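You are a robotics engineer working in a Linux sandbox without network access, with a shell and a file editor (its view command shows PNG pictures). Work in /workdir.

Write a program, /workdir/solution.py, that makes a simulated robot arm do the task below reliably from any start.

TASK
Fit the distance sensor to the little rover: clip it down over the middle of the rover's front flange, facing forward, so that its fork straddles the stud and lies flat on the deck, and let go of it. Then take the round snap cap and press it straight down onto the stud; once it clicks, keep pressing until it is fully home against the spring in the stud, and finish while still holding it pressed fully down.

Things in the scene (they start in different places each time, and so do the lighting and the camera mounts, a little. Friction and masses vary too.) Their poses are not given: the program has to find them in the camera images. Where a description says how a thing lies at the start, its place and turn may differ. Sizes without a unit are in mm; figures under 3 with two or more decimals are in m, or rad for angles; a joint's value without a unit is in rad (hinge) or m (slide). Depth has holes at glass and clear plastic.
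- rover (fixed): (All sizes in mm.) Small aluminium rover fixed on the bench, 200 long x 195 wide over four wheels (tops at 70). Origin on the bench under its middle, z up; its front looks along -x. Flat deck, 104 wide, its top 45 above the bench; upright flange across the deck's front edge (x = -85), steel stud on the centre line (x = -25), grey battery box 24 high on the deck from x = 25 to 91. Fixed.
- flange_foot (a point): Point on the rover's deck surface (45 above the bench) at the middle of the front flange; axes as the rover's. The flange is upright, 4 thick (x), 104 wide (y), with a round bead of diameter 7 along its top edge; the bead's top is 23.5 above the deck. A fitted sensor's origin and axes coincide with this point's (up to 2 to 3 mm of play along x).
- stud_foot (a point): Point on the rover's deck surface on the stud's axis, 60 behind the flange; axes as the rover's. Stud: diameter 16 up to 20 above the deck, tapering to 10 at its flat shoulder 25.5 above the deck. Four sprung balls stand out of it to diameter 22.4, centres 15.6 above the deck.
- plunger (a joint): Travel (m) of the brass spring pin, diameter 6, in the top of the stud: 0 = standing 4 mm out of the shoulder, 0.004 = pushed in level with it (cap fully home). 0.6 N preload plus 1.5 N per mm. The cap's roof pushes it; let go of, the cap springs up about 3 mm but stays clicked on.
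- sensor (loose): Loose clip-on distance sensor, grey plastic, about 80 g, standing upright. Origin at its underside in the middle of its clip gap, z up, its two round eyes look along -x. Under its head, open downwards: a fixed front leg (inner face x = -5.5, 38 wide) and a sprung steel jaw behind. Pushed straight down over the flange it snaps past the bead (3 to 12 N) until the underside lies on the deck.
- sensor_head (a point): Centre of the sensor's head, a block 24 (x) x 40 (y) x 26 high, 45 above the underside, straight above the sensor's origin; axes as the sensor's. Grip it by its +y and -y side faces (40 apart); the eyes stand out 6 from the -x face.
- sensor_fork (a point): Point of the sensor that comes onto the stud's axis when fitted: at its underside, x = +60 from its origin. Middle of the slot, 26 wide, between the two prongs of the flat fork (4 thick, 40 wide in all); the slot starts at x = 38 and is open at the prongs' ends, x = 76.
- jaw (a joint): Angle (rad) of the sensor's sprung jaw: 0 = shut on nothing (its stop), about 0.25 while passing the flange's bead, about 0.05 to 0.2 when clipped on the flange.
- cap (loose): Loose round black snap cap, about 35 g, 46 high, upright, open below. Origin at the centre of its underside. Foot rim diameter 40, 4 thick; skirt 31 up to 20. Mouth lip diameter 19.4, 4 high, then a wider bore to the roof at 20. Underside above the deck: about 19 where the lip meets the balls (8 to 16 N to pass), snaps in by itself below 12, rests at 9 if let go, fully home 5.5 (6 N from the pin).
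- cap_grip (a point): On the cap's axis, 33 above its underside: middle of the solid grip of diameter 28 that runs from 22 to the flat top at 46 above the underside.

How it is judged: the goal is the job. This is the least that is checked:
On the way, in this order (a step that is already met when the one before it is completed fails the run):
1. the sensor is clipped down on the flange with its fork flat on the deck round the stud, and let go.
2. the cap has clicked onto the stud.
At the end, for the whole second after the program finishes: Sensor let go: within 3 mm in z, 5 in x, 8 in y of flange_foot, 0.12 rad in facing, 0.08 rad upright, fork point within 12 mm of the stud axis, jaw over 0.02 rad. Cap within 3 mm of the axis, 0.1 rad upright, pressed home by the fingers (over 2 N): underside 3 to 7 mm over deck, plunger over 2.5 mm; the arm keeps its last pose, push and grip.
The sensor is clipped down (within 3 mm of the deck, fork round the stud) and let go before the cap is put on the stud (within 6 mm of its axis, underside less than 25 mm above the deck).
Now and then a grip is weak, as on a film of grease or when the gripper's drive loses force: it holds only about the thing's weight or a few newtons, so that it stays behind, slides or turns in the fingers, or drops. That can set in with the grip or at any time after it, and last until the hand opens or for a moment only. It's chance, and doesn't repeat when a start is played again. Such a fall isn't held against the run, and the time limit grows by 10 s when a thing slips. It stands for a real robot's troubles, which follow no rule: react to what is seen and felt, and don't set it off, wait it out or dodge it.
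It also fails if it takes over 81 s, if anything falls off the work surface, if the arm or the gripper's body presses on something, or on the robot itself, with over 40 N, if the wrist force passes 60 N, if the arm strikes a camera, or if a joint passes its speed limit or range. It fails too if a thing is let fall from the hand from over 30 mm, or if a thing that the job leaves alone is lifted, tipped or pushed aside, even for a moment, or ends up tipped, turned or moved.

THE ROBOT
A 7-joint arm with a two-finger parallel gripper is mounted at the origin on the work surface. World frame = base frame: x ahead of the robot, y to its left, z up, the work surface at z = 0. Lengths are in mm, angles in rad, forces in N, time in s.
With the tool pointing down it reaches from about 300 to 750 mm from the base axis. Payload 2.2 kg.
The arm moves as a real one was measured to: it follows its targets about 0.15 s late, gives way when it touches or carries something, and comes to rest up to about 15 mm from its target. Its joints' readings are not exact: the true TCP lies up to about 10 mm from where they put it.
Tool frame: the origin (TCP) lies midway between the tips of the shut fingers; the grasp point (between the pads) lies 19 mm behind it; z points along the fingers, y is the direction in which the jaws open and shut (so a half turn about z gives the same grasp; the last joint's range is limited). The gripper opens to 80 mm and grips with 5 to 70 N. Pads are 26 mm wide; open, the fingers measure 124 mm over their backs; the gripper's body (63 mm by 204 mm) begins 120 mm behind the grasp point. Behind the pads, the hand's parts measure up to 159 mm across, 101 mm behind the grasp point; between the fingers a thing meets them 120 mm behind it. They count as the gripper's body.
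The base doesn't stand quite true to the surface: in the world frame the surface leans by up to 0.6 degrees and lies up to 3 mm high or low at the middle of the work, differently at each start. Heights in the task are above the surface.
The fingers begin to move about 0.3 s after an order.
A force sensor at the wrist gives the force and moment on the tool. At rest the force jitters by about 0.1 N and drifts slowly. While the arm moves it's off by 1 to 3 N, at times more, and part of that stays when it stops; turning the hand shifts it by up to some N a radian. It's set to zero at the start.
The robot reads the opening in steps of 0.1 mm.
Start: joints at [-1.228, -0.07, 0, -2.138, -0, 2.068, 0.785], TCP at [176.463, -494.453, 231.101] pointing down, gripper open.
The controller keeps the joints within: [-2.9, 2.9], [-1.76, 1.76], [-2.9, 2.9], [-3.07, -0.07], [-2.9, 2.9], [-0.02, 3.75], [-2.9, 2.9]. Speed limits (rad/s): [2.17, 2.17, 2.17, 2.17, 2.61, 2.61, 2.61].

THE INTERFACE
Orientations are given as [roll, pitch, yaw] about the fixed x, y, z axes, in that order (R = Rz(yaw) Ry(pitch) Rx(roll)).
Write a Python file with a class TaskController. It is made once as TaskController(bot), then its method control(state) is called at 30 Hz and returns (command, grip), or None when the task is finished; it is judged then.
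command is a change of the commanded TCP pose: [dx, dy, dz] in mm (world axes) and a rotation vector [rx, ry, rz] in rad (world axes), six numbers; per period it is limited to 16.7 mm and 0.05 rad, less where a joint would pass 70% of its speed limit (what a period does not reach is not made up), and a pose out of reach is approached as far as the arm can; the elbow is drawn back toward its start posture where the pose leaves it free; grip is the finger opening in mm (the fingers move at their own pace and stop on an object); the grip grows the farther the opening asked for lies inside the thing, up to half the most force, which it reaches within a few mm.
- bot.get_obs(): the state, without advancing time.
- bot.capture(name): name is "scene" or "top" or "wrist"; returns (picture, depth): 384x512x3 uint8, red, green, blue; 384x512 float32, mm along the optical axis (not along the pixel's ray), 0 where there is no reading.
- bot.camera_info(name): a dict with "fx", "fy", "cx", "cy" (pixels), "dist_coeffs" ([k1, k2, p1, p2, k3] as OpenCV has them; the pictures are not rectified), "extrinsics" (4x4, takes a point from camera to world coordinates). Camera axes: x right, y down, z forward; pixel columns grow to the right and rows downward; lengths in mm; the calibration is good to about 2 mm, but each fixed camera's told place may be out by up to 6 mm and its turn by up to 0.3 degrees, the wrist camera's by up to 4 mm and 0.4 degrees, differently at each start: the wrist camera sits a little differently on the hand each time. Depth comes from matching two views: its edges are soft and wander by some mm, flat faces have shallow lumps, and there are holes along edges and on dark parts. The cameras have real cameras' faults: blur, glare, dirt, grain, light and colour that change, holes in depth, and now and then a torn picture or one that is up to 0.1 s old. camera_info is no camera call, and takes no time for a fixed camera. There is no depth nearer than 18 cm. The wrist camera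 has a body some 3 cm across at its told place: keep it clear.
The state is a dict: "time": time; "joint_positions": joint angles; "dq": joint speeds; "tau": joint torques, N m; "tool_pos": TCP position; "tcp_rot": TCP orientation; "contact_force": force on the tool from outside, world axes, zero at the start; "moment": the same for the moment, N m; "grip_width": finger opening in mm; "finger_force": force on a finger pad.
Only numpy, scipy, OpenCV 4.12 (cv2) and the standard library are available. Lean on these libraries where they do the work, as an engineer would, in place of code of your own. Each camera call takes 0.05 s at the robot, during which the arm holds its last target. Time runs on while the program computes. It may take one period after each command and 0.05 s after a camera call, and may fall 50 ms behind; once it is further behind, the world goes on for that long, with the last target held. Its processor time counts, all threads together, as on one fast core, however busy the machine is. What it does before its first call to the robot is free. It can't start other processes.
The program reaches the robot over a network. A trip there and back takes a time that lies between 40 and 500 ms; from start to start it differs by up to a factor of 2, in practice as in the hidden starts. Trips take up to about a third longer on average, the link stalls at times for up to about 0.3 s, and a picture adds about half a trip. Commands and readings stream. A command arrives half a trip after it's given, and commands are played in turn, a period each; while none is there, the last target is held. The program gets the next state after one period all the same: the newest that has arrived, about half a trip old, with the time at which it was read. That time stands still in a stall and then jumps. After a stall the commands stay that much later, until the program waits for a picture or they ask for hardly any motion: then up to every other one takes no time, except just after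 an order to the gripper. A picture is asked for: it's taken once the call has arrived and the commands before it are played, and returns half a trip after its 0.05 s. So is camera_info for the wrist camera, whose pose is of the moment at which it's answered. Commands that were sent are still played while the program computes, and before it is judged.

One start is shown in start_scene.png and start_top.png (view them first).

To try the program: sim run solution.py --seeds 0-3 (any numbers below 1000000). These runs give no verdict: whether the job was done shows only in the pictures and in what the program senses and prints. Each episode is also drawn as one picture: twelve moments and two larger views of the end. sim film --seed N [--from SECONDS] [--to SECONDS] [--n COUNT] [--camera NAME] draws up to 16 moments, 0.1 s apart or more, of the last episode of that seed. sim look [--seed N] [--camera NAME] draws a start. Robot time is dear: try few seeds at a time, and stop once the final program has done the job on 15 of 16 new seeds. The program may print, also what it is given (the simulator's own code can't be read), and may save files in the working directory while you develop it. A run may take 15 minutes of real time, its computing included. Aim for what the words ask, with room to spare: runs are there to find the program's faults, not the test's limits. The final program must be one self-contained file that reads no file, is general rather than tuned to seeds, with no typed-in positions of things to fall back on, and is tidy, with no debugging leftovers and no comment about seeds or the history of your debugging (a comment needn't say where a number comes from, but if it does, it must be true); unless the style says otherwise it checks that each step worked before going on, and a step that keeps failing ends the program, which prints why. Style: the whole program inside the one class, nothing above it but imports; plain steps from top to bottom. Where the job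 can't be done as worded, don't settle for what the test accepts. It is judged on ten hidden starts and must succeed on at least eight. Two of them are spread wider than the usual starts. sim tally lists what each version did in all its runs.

View /workdir/start_scene.png

View /workdir/start_top.png

```bash
cd /workdir; ls -la; sim --help; sim run --help; sim film --help; sim look --help; nproc; python3 -c "import cv2,scipy,numpy;print(cv2.__version__,scipy.__version__,numpy.__version__)"
```

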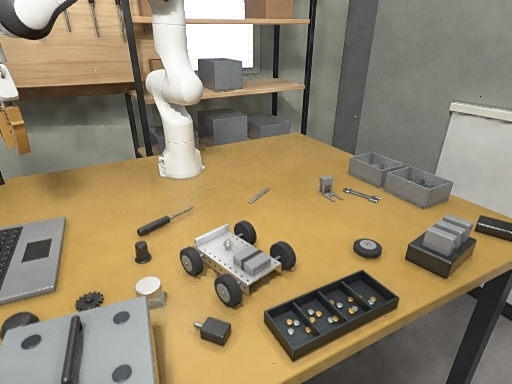

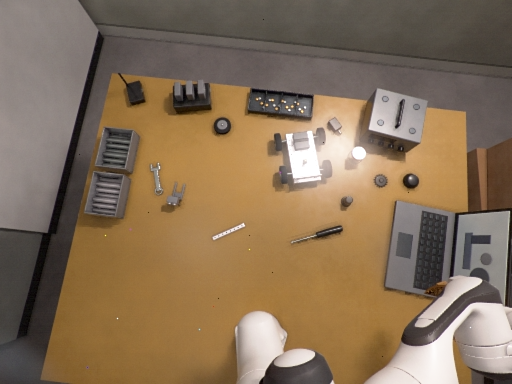

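```text
total 492
drwxr-xr-x  3 agent agent   4096 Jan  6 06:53 .
drwxr-xr-x 23 root  root    4096 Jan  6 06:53 ..
drwxr-xr-x  2 agent agent   4096 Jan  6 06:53 pics
-rw-r--r--  1 agent agent 241277 Jan  1  1970 start_scene.png
-rw-r--r--  1 agent agent 246053 Jan  1  1970 start_top.png
usage: sim [-h] {run,look,film,tally} ...

positional arguments:
  {run,look,film,tally}

options:
  -h, --help            show this help message and exit
usage: sim run [-h] [--seeds SEEDS] [--film] program

positional arguments:
  program

options:
  -h, --help     show this help message and exit
  --seeds SEEDS
  --film
usage: sim film [-h] [--seed SEED] [--from START] [--to STOP] [--n N]
                [--camera CAMERA]

options:
  -h, --help       show this help message and exit
  --seed SEED
  --from START
  --to STOP
  --n N
  --camera CAMERA
usage: sim look [-h] [--seed SEED] [--camera CAMERA]

options:
  -h, --help       show this help message and exit
  --seed SEED
  --camera CAMERA
4
4.12.0 1.16.1 2.3.5
```

```bash
cd /workdir; for s in 1 2 3 4 5 6; do sim look --seed $s --camera top; done; sim look --seed 1 --camera wrist; sim look --seed 1; ls pics; sim tally
```

```text
picture: /workdir/pics/look_1.png
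picture: /workdir/pics/look_2.png
picture: /workdir/pics/look_3.png
picture: /workdir/pics/look_4.png
picture: /workdir/pics/look_5.png
picture: /workdir/pics/look_6.png
picture: /workdir/pics/look_7.png
picture: /workdir/pics/look_8.png
look_1.png
look_2.png
look_3.png
look_4.png
look_5.png
look_6.png
look_7.png
look_8.png
no runs yet
```

```bash
cd /workdir; python3 -c "
import cv2,numpy as np
im=[cv2.imread(f'pics/look_{i}.png') for i in range(1,9)]
print([i.shape for i in im])
im=[cv2.resize(i,(512,384)) for i in im]+[np.zeros((384,512,3),np.uint8)]
cv2.imwrite('m.png',np.vstack([np.hstack(im[i:i+3]) for i in (0,3,6)]))"
```

View /workdir/m.png

```text
[(384, 512, 3), (384, 512, 3), (384, 512, 3), (384, 512, 3), (384, 512, 3), (384, 512, 3), (384, 512, 3), (384, 512, 3)]
```

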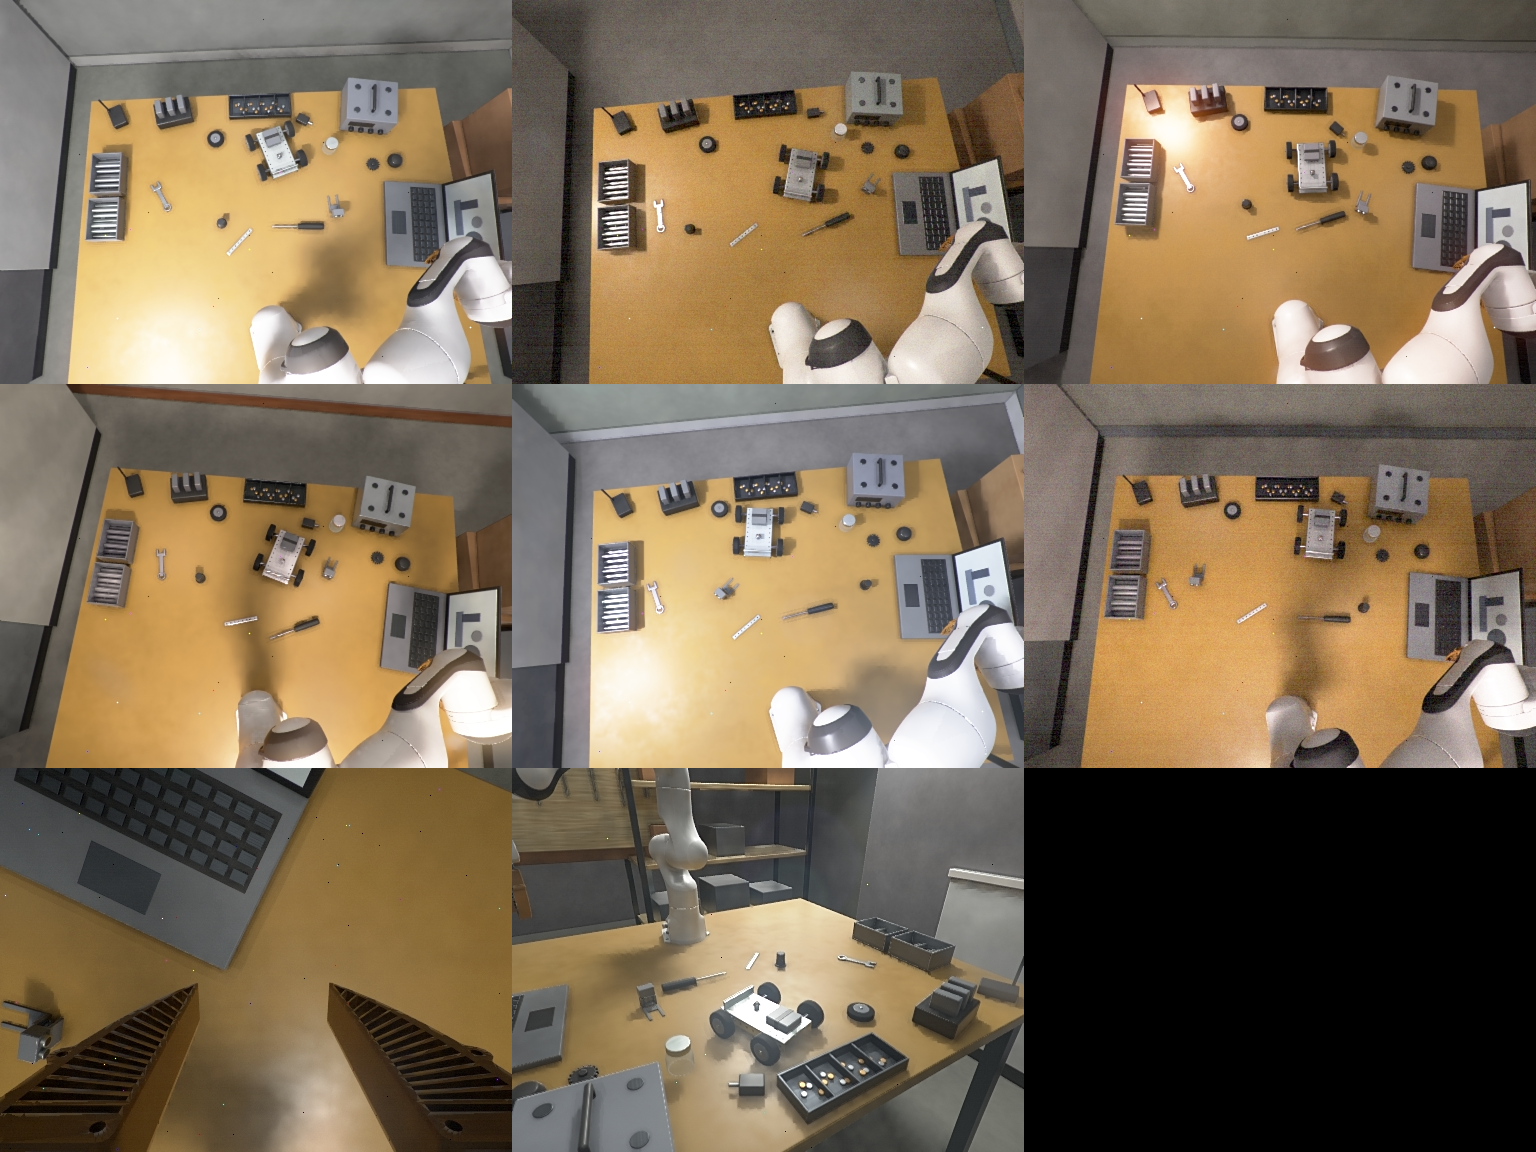

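```bash
cd /workdir; mkdir -p d; cat > e0.py <<'E'
import numpy as np, pickle, glob
class TaskController:
    def __init__(s,bot): s.bot=bot
    def control(s,st):
        b=s.bot; o={'st':st}
        for n in ('top','scene','wrist'):
            o[n]=(b.capture(n),b.camera_info(n)); print(n,b.get_obs()['time'])
        o['top2']=b.capture('top')
        k=len(glob.glob('/workdir/d/s*.pkl'))
        import os,time
        pickle.dump(o,open(f'/workdir/d/s{k}_{os.getpid()}.pkl','wb'))
        np.set_printoptions(precision=3,suppress=True)
        print(st)
        for n in ('top','scene','wrist'): print(o[n][1])
        return None
E
time sim run e0.py --seeds 0-7; ls d
```

```text
seed 0: ran (2.29 s)
  peaks (forces smoothed over 0.04 s; joint_speed as a share of its limit): {'wrist_N': 0.09, 'joint_speed': 0.0}
  printed:
    top 0.1583
    scene 0.3833
    wrist 0.6917
    {'time': 0.0, 'joint_positions': array([-1.228, -0.067,  0.   , -2.138, -0.   ,  2.068,  0.785]), 'dq': array([-0.001, -0.001, -0.001,  0.   ,  0.001,  0.003,  0.   ]), 'tau': array([ -0.105, -28.498,  -0.094,  23.163,   0.56 ,   2.488,  -0.015]), 'tool_pos': array([ 176.413, -494.291,  229.46 ]), 'tcp_rot': array([ 3.142,  0.003, -1.228]), 'contact_force': array([0., 0., 0.]), 'moment': array([-0.001, -0.001, -0.002]), 'finger_force': 0.0, 'grip_width': 80.514}
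    {'fx': 312.088, 'fy': 311.704, 'cx': 254.596, 'cy': 193.084, 'dist_coeffs': array([-0.054,  0.062,  0.   ,  0.001, -0.02 ]), 'extrinsics': array([[  -0.025,   -0.977,    0.211,  249.114],
           [  -1.   ,    0.026,    0.002,   46.285],
           [  -0.008,   -0.211,   -0.977, 1190.05 ],
           [   0.   ,    0.   ,    0.   ,    1.   ]])}
    {'fx': 330.72, 'fy': 330.72, 'cx': 251.74, 'cy': 197.9, 'dist_coeffs': array([0.05, 0.  , 0.  , 0.  , 0.  ]), 'extrinsics': array([[   0.492,    0.426,   -0.759, 1223.645],
           [   0.87 ,   -0.232,    0.434, -362.3  ],
           [   0.009,   -0.874,   -0.485,  545.153],
           [   0.   ,    0.   ,    0.   ,    1.   ]])}
    {'fx': 316.472, 'fy': 316.00800000000004, 'cx': 255.196, 'cy': 191.868, 'dist_coeffs': array([-0.054,  0.059,  0.   , -0.   , -0.02 ]), 'extrinsics': array([[  -0.942,   -0.325,   -0.083,  206.705],
           [  -0.336,    0.914,    0.229, -558.463],
           [   0.001,    0.244,   -0.97 ,  414.848],
           [   0.   ,    0.   ,    0.   ,    1.   ]])}
seed 1: ran (2.35 s)
  peaks (forces smoothed over 0.04 s; joint_speed as a share of its limit): {'wrist_N': 0.06, 'joint_speed': 0.0}
  printed:
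    top 0.175
    scene 0.4
    wrist 0.7583
    {'time': 0.0, 'joint_positions': array([-1.228, -0.067,  0.   , -2.138,  0.   ,  2.068,  0.785]), 'dq': array([-0.001, -0.001,  0.002,  0.001,  0.   ,  0.001,  0.001]), 'tau': array([  0.178, -28.517,   0.224,  23.213,   0.62 ,   2.503,  -0.017]), 'tool_pos': array([ 176.412, -494.297,  229.45 ]), 'tcp_rot': array([-3.142,  0.003, -1.228]), 'contact_force': array([0., 0., 0.]), 'moment': array([ 0.002, -0.005,  0.001]), 'finger_force': 0.0, 'grip_width': 80.514}
    {'fx': 312.088, 'fy': 311.704, 'cx': 254.596, 'cy': 193.084, 'dist_coeffs': array([-0.054,  0.062,  0.   ,  0.001, -0.02 ]), 'extrinsics': array([[  -0.04 ,   -0.977,    0.211,  241.421],
           [  -0.999,    0.041,    0.   ,   64.144],
           [  -0.009,   -0.211,   -0.977, 1210.372],
           [   0.   ,    0.   ,    0.   ,    1.   ]])}
    {'fx': 330.72, 'fy': 330.72, 'cx': 251.74, 'cy': 197.9, 'dist_coeffs': array([0.05, 0.  , 0.  , 0.  , 0.  ]), 'extrinsics': array([[   0.515,    0.387,   -0.765, 1230.505],
           [   0.857,   -0.228,    0.461, -380.398],
           [   0.004,   -0.893,   -0.449,  500.518],
           [   0.   ,    0.   ,    0.   ,    1.   ]])}
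    {'fx': 316.472, 'fy': 316.00800000000004, 'cx': 255.196, 'cy': 191.868, 'dist_coeffs': array([-0.054,  0.059,  0.   , -0.   , -0.02 ]), 'extrinsics': array([[  -0.942,   -0.325,   -0.083,  206.703],
           [  -0.336,    0.914,    0.229, -558.462],
           [   0.001,    0.244,   -0.97 ,  414.848],
           [   0.   ,    0.   ,    0.   ,    1.   ]])}
seed 2: ran (2.43 s)
  peaks (forces smoothed over 0.04 s; joint_speed as a share of its limit): {'wrist_N': 0.08, 'joint_speed': 0.0}
  printed:
    top 0.2333
    scene 0.4667
    wrist 0.8083
    {'time': 0.0, 'joint_positions': array([-1.228, -0.067,  0.   , -2.138, -0.   ,  2.068,  0.785]), 'dq': array([ 0.001,  0.   ,  0.001, -0.001,  0.001,  0.   ,  0.   ]), 'tau': array([ -0.171, -28.476,  -0.224,  23.167,   0.575,   2.493,  -0.08 ]), 'tool_pos': array([ 176.428, -494.302,  229.455]), 'tcp_rot': array([ 3.142,  0.003, -1.228]), 'contact_force': array([0., 0., 0.]), 'moment': array([ 0.001,  0.003, -0.002]), 'finger_force': 0.0, 'grip_width': 80.514}
    {'fx': 312.088, 'fy': 311.704, 'cx': 254.596, 'cy': 193.084, 'dist_coeffs': array([-0.054,  0.062,  0.   ,  0.001, -0.02 ]), 'extrinsics': array([[  -0.103,   -0.971,    0.217,  240.698],
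           [  -0.995,    0.101,   -0.018,   72.019],
           [  -0.005,   -0.217,   -0.976, 1212.849],
           [   0.   ,    0.   ,    0.   ,    1.   ]])}
    {'fx': 330.72, 'fy': 330.72, 'cx': 251.74, 'cy': 197.9, 'dist_coeffs': array([0.05, 0.  , 0.  , 0.  , 0.  ]), 'extrinsics': array([[   0.483,    0.416,   -0.771, 1241.922],
           [   0.876,   -0.243,    0.417, -356.776],
           [  -0.014,   -0.876,   -0.482,  528.573],
           [   0.   ,    0.   ,    0.   ,    1.   ]])}
    {'fx': 316.472, 'fy': 316.00800000000004, 'cx': 255.196, 'cy': 191.868, 'dist_coeffs': array([-0.054,  0.059,  0.   , -0.   , -0.02 ]), 'extrinsics': array([[  -0.942,   -0.325,   -0.083,  206.699],
           [  -0.336,    0.914,    0.229, -558.469],
           [   0.001,    0.244,   -0.97 ,  414.844],
           [   0.   ,    0.   ,    0.   ,    1.   ]])}
seed 3: ran (2.56 s)
  peaks (forces smoothed over 0.04 s; joint_speed as a share of its limit): {'wrist_N': 0.05, 'joint_speed': 0.0}
  printed:
    top 0.2
    scene 0.4583
    wrist 0.9167
    {'time': 0.0, 'joint_positions': array([-1.228, -0.067, -0.   , -2.138,  0.   ,  2.068,  0.785]), 'dq': array([ 0.   ,  0.001, -0.   , -0.   ,  0.   , -0.001, -0.   ]), 'tau': array([ -0.28 , -28.621,  -0.372,  23.064,   0.567,   2.514,  -0.003]), 'tool_pos': array([ 176.418, -494.297,  229.459]), 'tcp_rot': array([-3.142,  0.003, -1.228]), 'contact_force': array([0., 0., 0.]), 'moment': array([-0.001, -0.002, -0.003]), 'finger_force': 0.0, 'grip_width': 80.514}
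    {'fx': 312.088, 'fy': 311.704, 'cx': 254.596, 'cy': 193.084, 'dist_coeffs': array([-0.054,  0.062,  0.   ,  0.001, -0.02 ]), 'extrinsics': array([[   0.023,   -0.981,    0.195,  243.83 ],
           [  -1.   ,   -0.021,    0.013,   60.148],
           [  -0.009,   -0.195,   -0.981, 1210.005],
           [   0.   ,    0.   ,    0.   ,    1.   ]])}
    {'fx': 330.72, 'fy': 330.72, 'cx': 251.74, 'cy': 197.9, 'dist_coeffs': array([0.05, 0.  , 0.  , 0.  , 0.  ]), 'extrinsics': array([[   0.49 ,    0.428,   -0.759, 1236.785],
           [   0.872,   -0.239,    0.427, -370.078],
           [   0.001,   -0.871,   -0.491,  535.916],
           [   0.   ,    0.   ,    0.   ,    1.   ]])}
    {'fx': 316.472, 'fy': 316.00800000000004, 'cx': 255.196, 'cy': 191.868, 'dist_coeffs': array([-0.054,  0.059,  0.   , -0.   , -0.02 ]), 'extrinsics': array([[  -0.942,   -0.325,   -0.083,  206.702],
           [  -0.336,    0.914,    0.229, -558.462],
           [   0.001,    0.244,   -0.97 ,  414.851],
           [   0.   ,    0.   ,    0.   ,    1.   ]])}
seed 4: ran (2.12 s)
  peaks (forces smoothed over 0.04 s; joint_speed as a share of its limit): {'wrist_N': 0.09, 'joint_speed': 0.0}
  printed:
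    top 0.1417
    scene 0.3083
    wrist 0.5833
    {'time': 0.0, 'joint_positions': array([-1.228, -0.067,  0.   , -2.138,  0.   ,  2.068,  0.785]), 'dq': array([-0.   , -0.   , -0.   ,  0.   ,  0.001, -0.   ,  0.   ]), 'tau': array([  0.14 , -28.672,   0.09 ,  23.138,   0.552,   2.559,  -0.096]), 'tool_pos': array([ 176.42 , -494.302,  229.462]), 'tcp_rot': array([-3.142,  0.003, -1.228]), 'contact_force': array([0., 0., 0.]), 'moment': array([ 0.006, -0.004,  0.006]), 'finger_force': 0.0, 'grip_width': 80.514}
    {'fx': 312.088, 'fy': 311.704, 'cx': 254.596, 'cy': 193.084, 'dist_coeffs': array([-0.054,  0.062,  0.   ,  0.001, -0.02 ]), 'extrinsics': array([[   0.086,   -0.973,    0.214,  239.595],
           [  -0.996,   -0.085,    0.014,   52.521],
           [   0.005,   -0.215,   -0.977, 1216.304],
           [   0.   ,    0.   ,    0.   ,    1.   ]])}
    {'fx': 330.72, 'fy': 330.72, 'cx': 251.74, 'cy': 197.9, 'dist_coeffs': array([0.05, 0.  , 0.  , 0.  , 0.  ]), 'extrinsics': array([[   0.485,    0.394,   -0.781, 1242.778],
           [   0.875,   -0.233,    0.425, -342.521],
           [  -0.014,   -0.889,   -0.457,  530.886],
           [   0.   ,    0.   ,    0.   ,    1.   ]])}
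    {'fx': 316.472, 'fy': 316.00800000000004, 'cx': 255.196, 'cy': 191.868, 'dist_coeffs': array([-0.054,  0.059,  0.   , -0.   , -0.02 ]), 'extrinsics': array([[  -0.942,   -0.325,   -0.083,  206.704],
           [  -0.336,    0.914,    0.229, -558.46 ],
           [   0.001,    0.244,   -0.97 ,  414.849],
           [   0.   ,    0.   ,    0.   ,    1.   ]])}
seed 5: ran (2.59 s)
  peaks (forces smoothed over 0.04 s; joint_speed as a share of its limit): {'wrist_N': 0.04, 'joint_speed': 0.0}
  printed:
    top 0.1167
    scene 0.5417
    wrist 0.95
    {'time': 0.0, 'joint_positions': array([-1.228, -0.067,  0.   , -2.138,  0.   ,  2.068,  0.785]), 'dq': array([-0.001, -0.001,  0.   , -0.   ,  0.   , -0.001, -0.001]), 'tau': array([ -0.091, -28.482,  -0.123,  23.099,   0.537,   2.483,   0.009]), 'tool_pos': array([ 176.414, -494.283,  229.447]), 'tcp_rot': array([-3.142,  0.003, -1.228]), 'contact_force': array([0., 0., 0.]), 'moment': array([-0.   ,  0.001,  0.002]), 'finger_force': 0.0, 'grip_width': 80.514}
    {'fx': 312.088, 'fy': 311.704, 'cx': 254.596, 'cy': 193.084, 'dist_coeffs': array([-0.054,  0.062,  0.   ,  0.001, -0.02 ]), 'extrinsics': array([[  -0.106,   -0.972,    0.208,  241.578],
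           [  -0.994,    0.106,   -0.011,   65.02 ],
           [  -0.011,   -0.208,   -0.978, 1198.771],
           [   0.   ,    0.   ,    0.   ,    1.   ]])}
    {'fx': 330.72, 'fy': 330.72, 'cx': 251.74, 'cy': 197.9, 'dist_coeffs': array([0.05, 0.  , 0.  , 0.  , 0.  ]), 'extrinsics': array([[   0.497,    0.417,   -0.761, 1229.976],
           [   0.868,   -0.213,    0.449, -376.003],
           [   0.025,   -0.883,   -0.468,  526.08 ],
           [   0.   ,    0.   ,    0.   ,    1.   ]])}
    {'fx': 316.472, 'fy': 316.00800000000004, 'cx': 255.196, 'cy': 191.868, 'dist_coeffs': array([-0.054,  0.059,  0.   , -0.   , -0.02 ]), 'extrinsics': array([[  -0.942,   -0.325,   -0.083,  206.699],
           [  -0.336,    0.914,    0.229, -558.469],
           [   0.001,    0.244,   -0.97 ,  414.844],
           [   0.   ,    0.   ,    0.   ,    1.   ]])}
seed 6: ran (2.33 s)
  peaks (forces smoothed over 0.04 s; joint_speed as a share of its limit): {'wrist_N': 0.06, 'joint_speed': 0.0}
  printed:
    top 0.175
    scene 0.4
    wrist 0.7417
    {'time': 0.0, 'joint_positions': array([-1.228, -0.067,  0.   , -2.138, -0.   ,  2.068,  0.785]), 'dq': array([ 0.   , -0.001,  0.   ,  0.   ,  0.   ,  0.   ,  0.   ]), 'tau': array([  0.187, -28.474,   0.14 ,  23.165,   0.515,   2.519,  -0.059]), 'tool_pos': array([ 176.401, -494.309,  229.462]), 'tcp_rot': array([ 3.142,  0.003, -1.228]), 'contact_force': array([0., 0., 0.]), 'moment': array([0.003, 0.001, 0.001]), 'finger_force': 0.0, 'grip_width': 80.514}
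    {'fx': 312.088, 'fy': 311.704, 'cx': 254.596, 'cy': 193.084, 'dist_coeffs': array([-0.054,  0.062,  0.   ,  0.001, -0.02 ]), 'extrinsics': array([[   0.013,   -0.982,    0.189,  277.104],
           [  -1.   ,   -0.013,    0.   ,   47.232],
           [   0.002,   -0.189,   -0.982, 1205.807],
           [   0.   ,    0.   ,    0.   ,    1.   ]])}
    {'fx': 330.72, 'fy': 330.72, 'cx': 251.74, 'cy': 197.9, 'dist_coeffs': array([0.05, 0.  , 0.  , 0.  , 0.  ]), 'extrinsics': array([[   0.505,    0.408,   -0.761, 1229.034],
           [   0.863,   -0.237,    0.445, -365.991],
           [   0.001,   -0.882,   -0.472,  533.865],
           [   0.   ,    0.   ,    0.   ,    1.   ]])}
    {'fx': 316.472, 'fy': 316.00800000000004, 'cx': 255.196, 'cy': 191.868, 'dist_coeffs': array([-0.054,  0.059,  0.   , -0.   , -0.02 ]), 'extrinsics': array([[  -0.942,   -0.325,   -0.083,  206.703],
           [  -0.336,    0.914,    0.229, -558.463],
           [   0.001,    0.244,   -0.97 ,  414.846],
           [   0.   ,    0.   ,    0.   ,    1.   ]])}
seed 7: ran (2.55 s)
  peaks (forces smoothed over 0.04 s; joint_speed as a share of its limit): {'wrist_N': 0.05, 'joint_speed': 0.0}
  printed:
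    top 0.2083
    scene 0.4917
    wrist 0.9417
    {'time': 0.0, 'joint_positions': array([-1.228, -0.067,  0.   , -2.138,  0.   ,  2.068,  0.785]), 'dq': array([-0.   ,  0.   ,  0.001, -0.001,  0.   ,  0.   , -0.   ]), 'tau': array([ -0.134, -28.514,  -0.353,  23.234,   0.54 ,   2.425,  -0.01 ]), 'tool_pos': array([ 176.401, -494.284,  229.436]), 'tcp_rot': array([-3.142,  0.003, -1.228]), 'contact_force': array([0., 0., 0.]), 'moment': array([-0.003,  0.002,  0.006]), 'finger_force': 0.0, 'grip_width': 80.514}
    {'fx': 312.088, 'fy': 311.704, 'cx': 254.596, 'cy': 193.084, 'dist_coeffs': array([-0.054,  0.062,  0.   ,  0.001, -0.02 ]), 'extrinsics': array([[   0.107,   -0.968,    0.228,  222.612],
           [  -0.994,   -0.104,    0.025,   44.369],
           [  -0.   ,   -0.23 ,   -0.973, 1192.579],
           [   0.   ,    0.   ,    0.   ,    1.   ]])}
    {'fx': 330.72, 'fy': 330.72, 'cx': 251.74, 'cy': 197.9, 'dist_coeffs': array([0.05, 0.  , 0.  , 0.  , 0.  ]), 'extrinsics': array([[   0.517,    0.389,   -0.763, 1215.416],
           [   0.856,   -0.252,    0.451, -380.559],
           [  -0.016,   -0.886,   -0.463,  507.19 ],
           [   0.   ,    0.   ,    0.   ,    1.   ]])}
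    {'fx': 316.472, 'fy': 316.00800000000004, 'cx': 255.196, 'cy': 191.868, 'dist_coeffs': array([-0.054,  0.059,  0.   , -0.   , -0.02 ]), 'extrinsics': array([[  -0.942,   -0.325,   -0.083,  206.704],
           [  -0.336,    0.914,    0.229, -558.461],
           [   0.001,    0.244,   -0.97 ,  414.841],
           [   0.   ,    0.   ,    0.   ,    1.   ]])}
8 run
s0_1356.pkl
s1_1355.pkl
s2_1359.pkl
s3_1354.pkl
s4_2100.pkl
s5_2130.pkl
s6_2183.pkl
s7_2298.pkl

real	0m13.884s
user	0m0.021s
sys	0m0.008s
```

```bash
cd /workdir; cat > u.py <<'E'
import numpy as np, cv2, pickle, glob
from scipy.spatial.transform import Rotation as Rot
np.set_printoptions(precision=3,suppress=True,linewidth=160)
def cloud(depth,info,T=None):
    K=np.array([[info['fx'],0,info['cx']],[0,info['fy'],info['cy']],[0,0,1]])
    u,v=np.meshgrid(np.arange(512.),np.arange(384.))
    r=cv2.undistortPoints(np.stack([u,v],-1).reshape(-1,1,2),K,np.array(info['dist_coeffs'])).reshape(384,512,2)
    P=np.dstack([r*depth[...,None],depth]); T=info['extrinsics'] if T is None else T
    return P@T[:3,:3].T+T[:3,3]
def col(z,lo,hi,valid):
    c=cv2.applyColorMap(np.clip((z-lo)/(hi-lo)*255,0,255).astype(np.uint8),cv2.COLORMAP_TURBO); c[~valid]=0; return c
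E
python3 -c "
from u import *
fs=sorted(glob.glob('d/s*.pkl'))
rows=[]
for f in fs[:4]:
    o=pickle.load(open(f,'rb'))
    (im,d),info=o['top'];P=cloud(d,info)
    a=np.hstack([im[80:260,110:420,::-1],col(P[...,2],-10,80,d>0)[80:260,110:420]])
    rows.append(cv2.resize(a,None,fx=2.5,fy=2.5,interpolation=cv2.INTER_NEAREST))
cv2.imwrite('m.png',np.vstack(rows))
rows=[]
for n in ('scene','wrist'):
    (im,d),info=o[n];P=cloud(d,info)
    rows.append(np.hstack([im[...,::-1],col(P[...,2],-10,80,d>0)]))
cv2.imwrite('m2.png',cv2.resize(np.vstack(rows),None,fx=1.5,fy=1.5))
st=o['st'];R=Rot.from_euler('xyz',st['tcp_rot']).as_matrix();T=np.eye(4);T[:3,:3]=R;T[:3,3]=st['tool_pos']
print(np.linalg.inv(T)@o['wrist'][1]['extrinsics'])
"
```

View /workdir/m.png

View /workdir/m2.png

```text
[[  -0.      -0.971   -0.241   70.06 ]
 [   1.      -0.001    0.001   -6.961]
 [  -0.001   -0.241    0.971 -185.601]
 [   0.       0.       0.       1.   ]]
```

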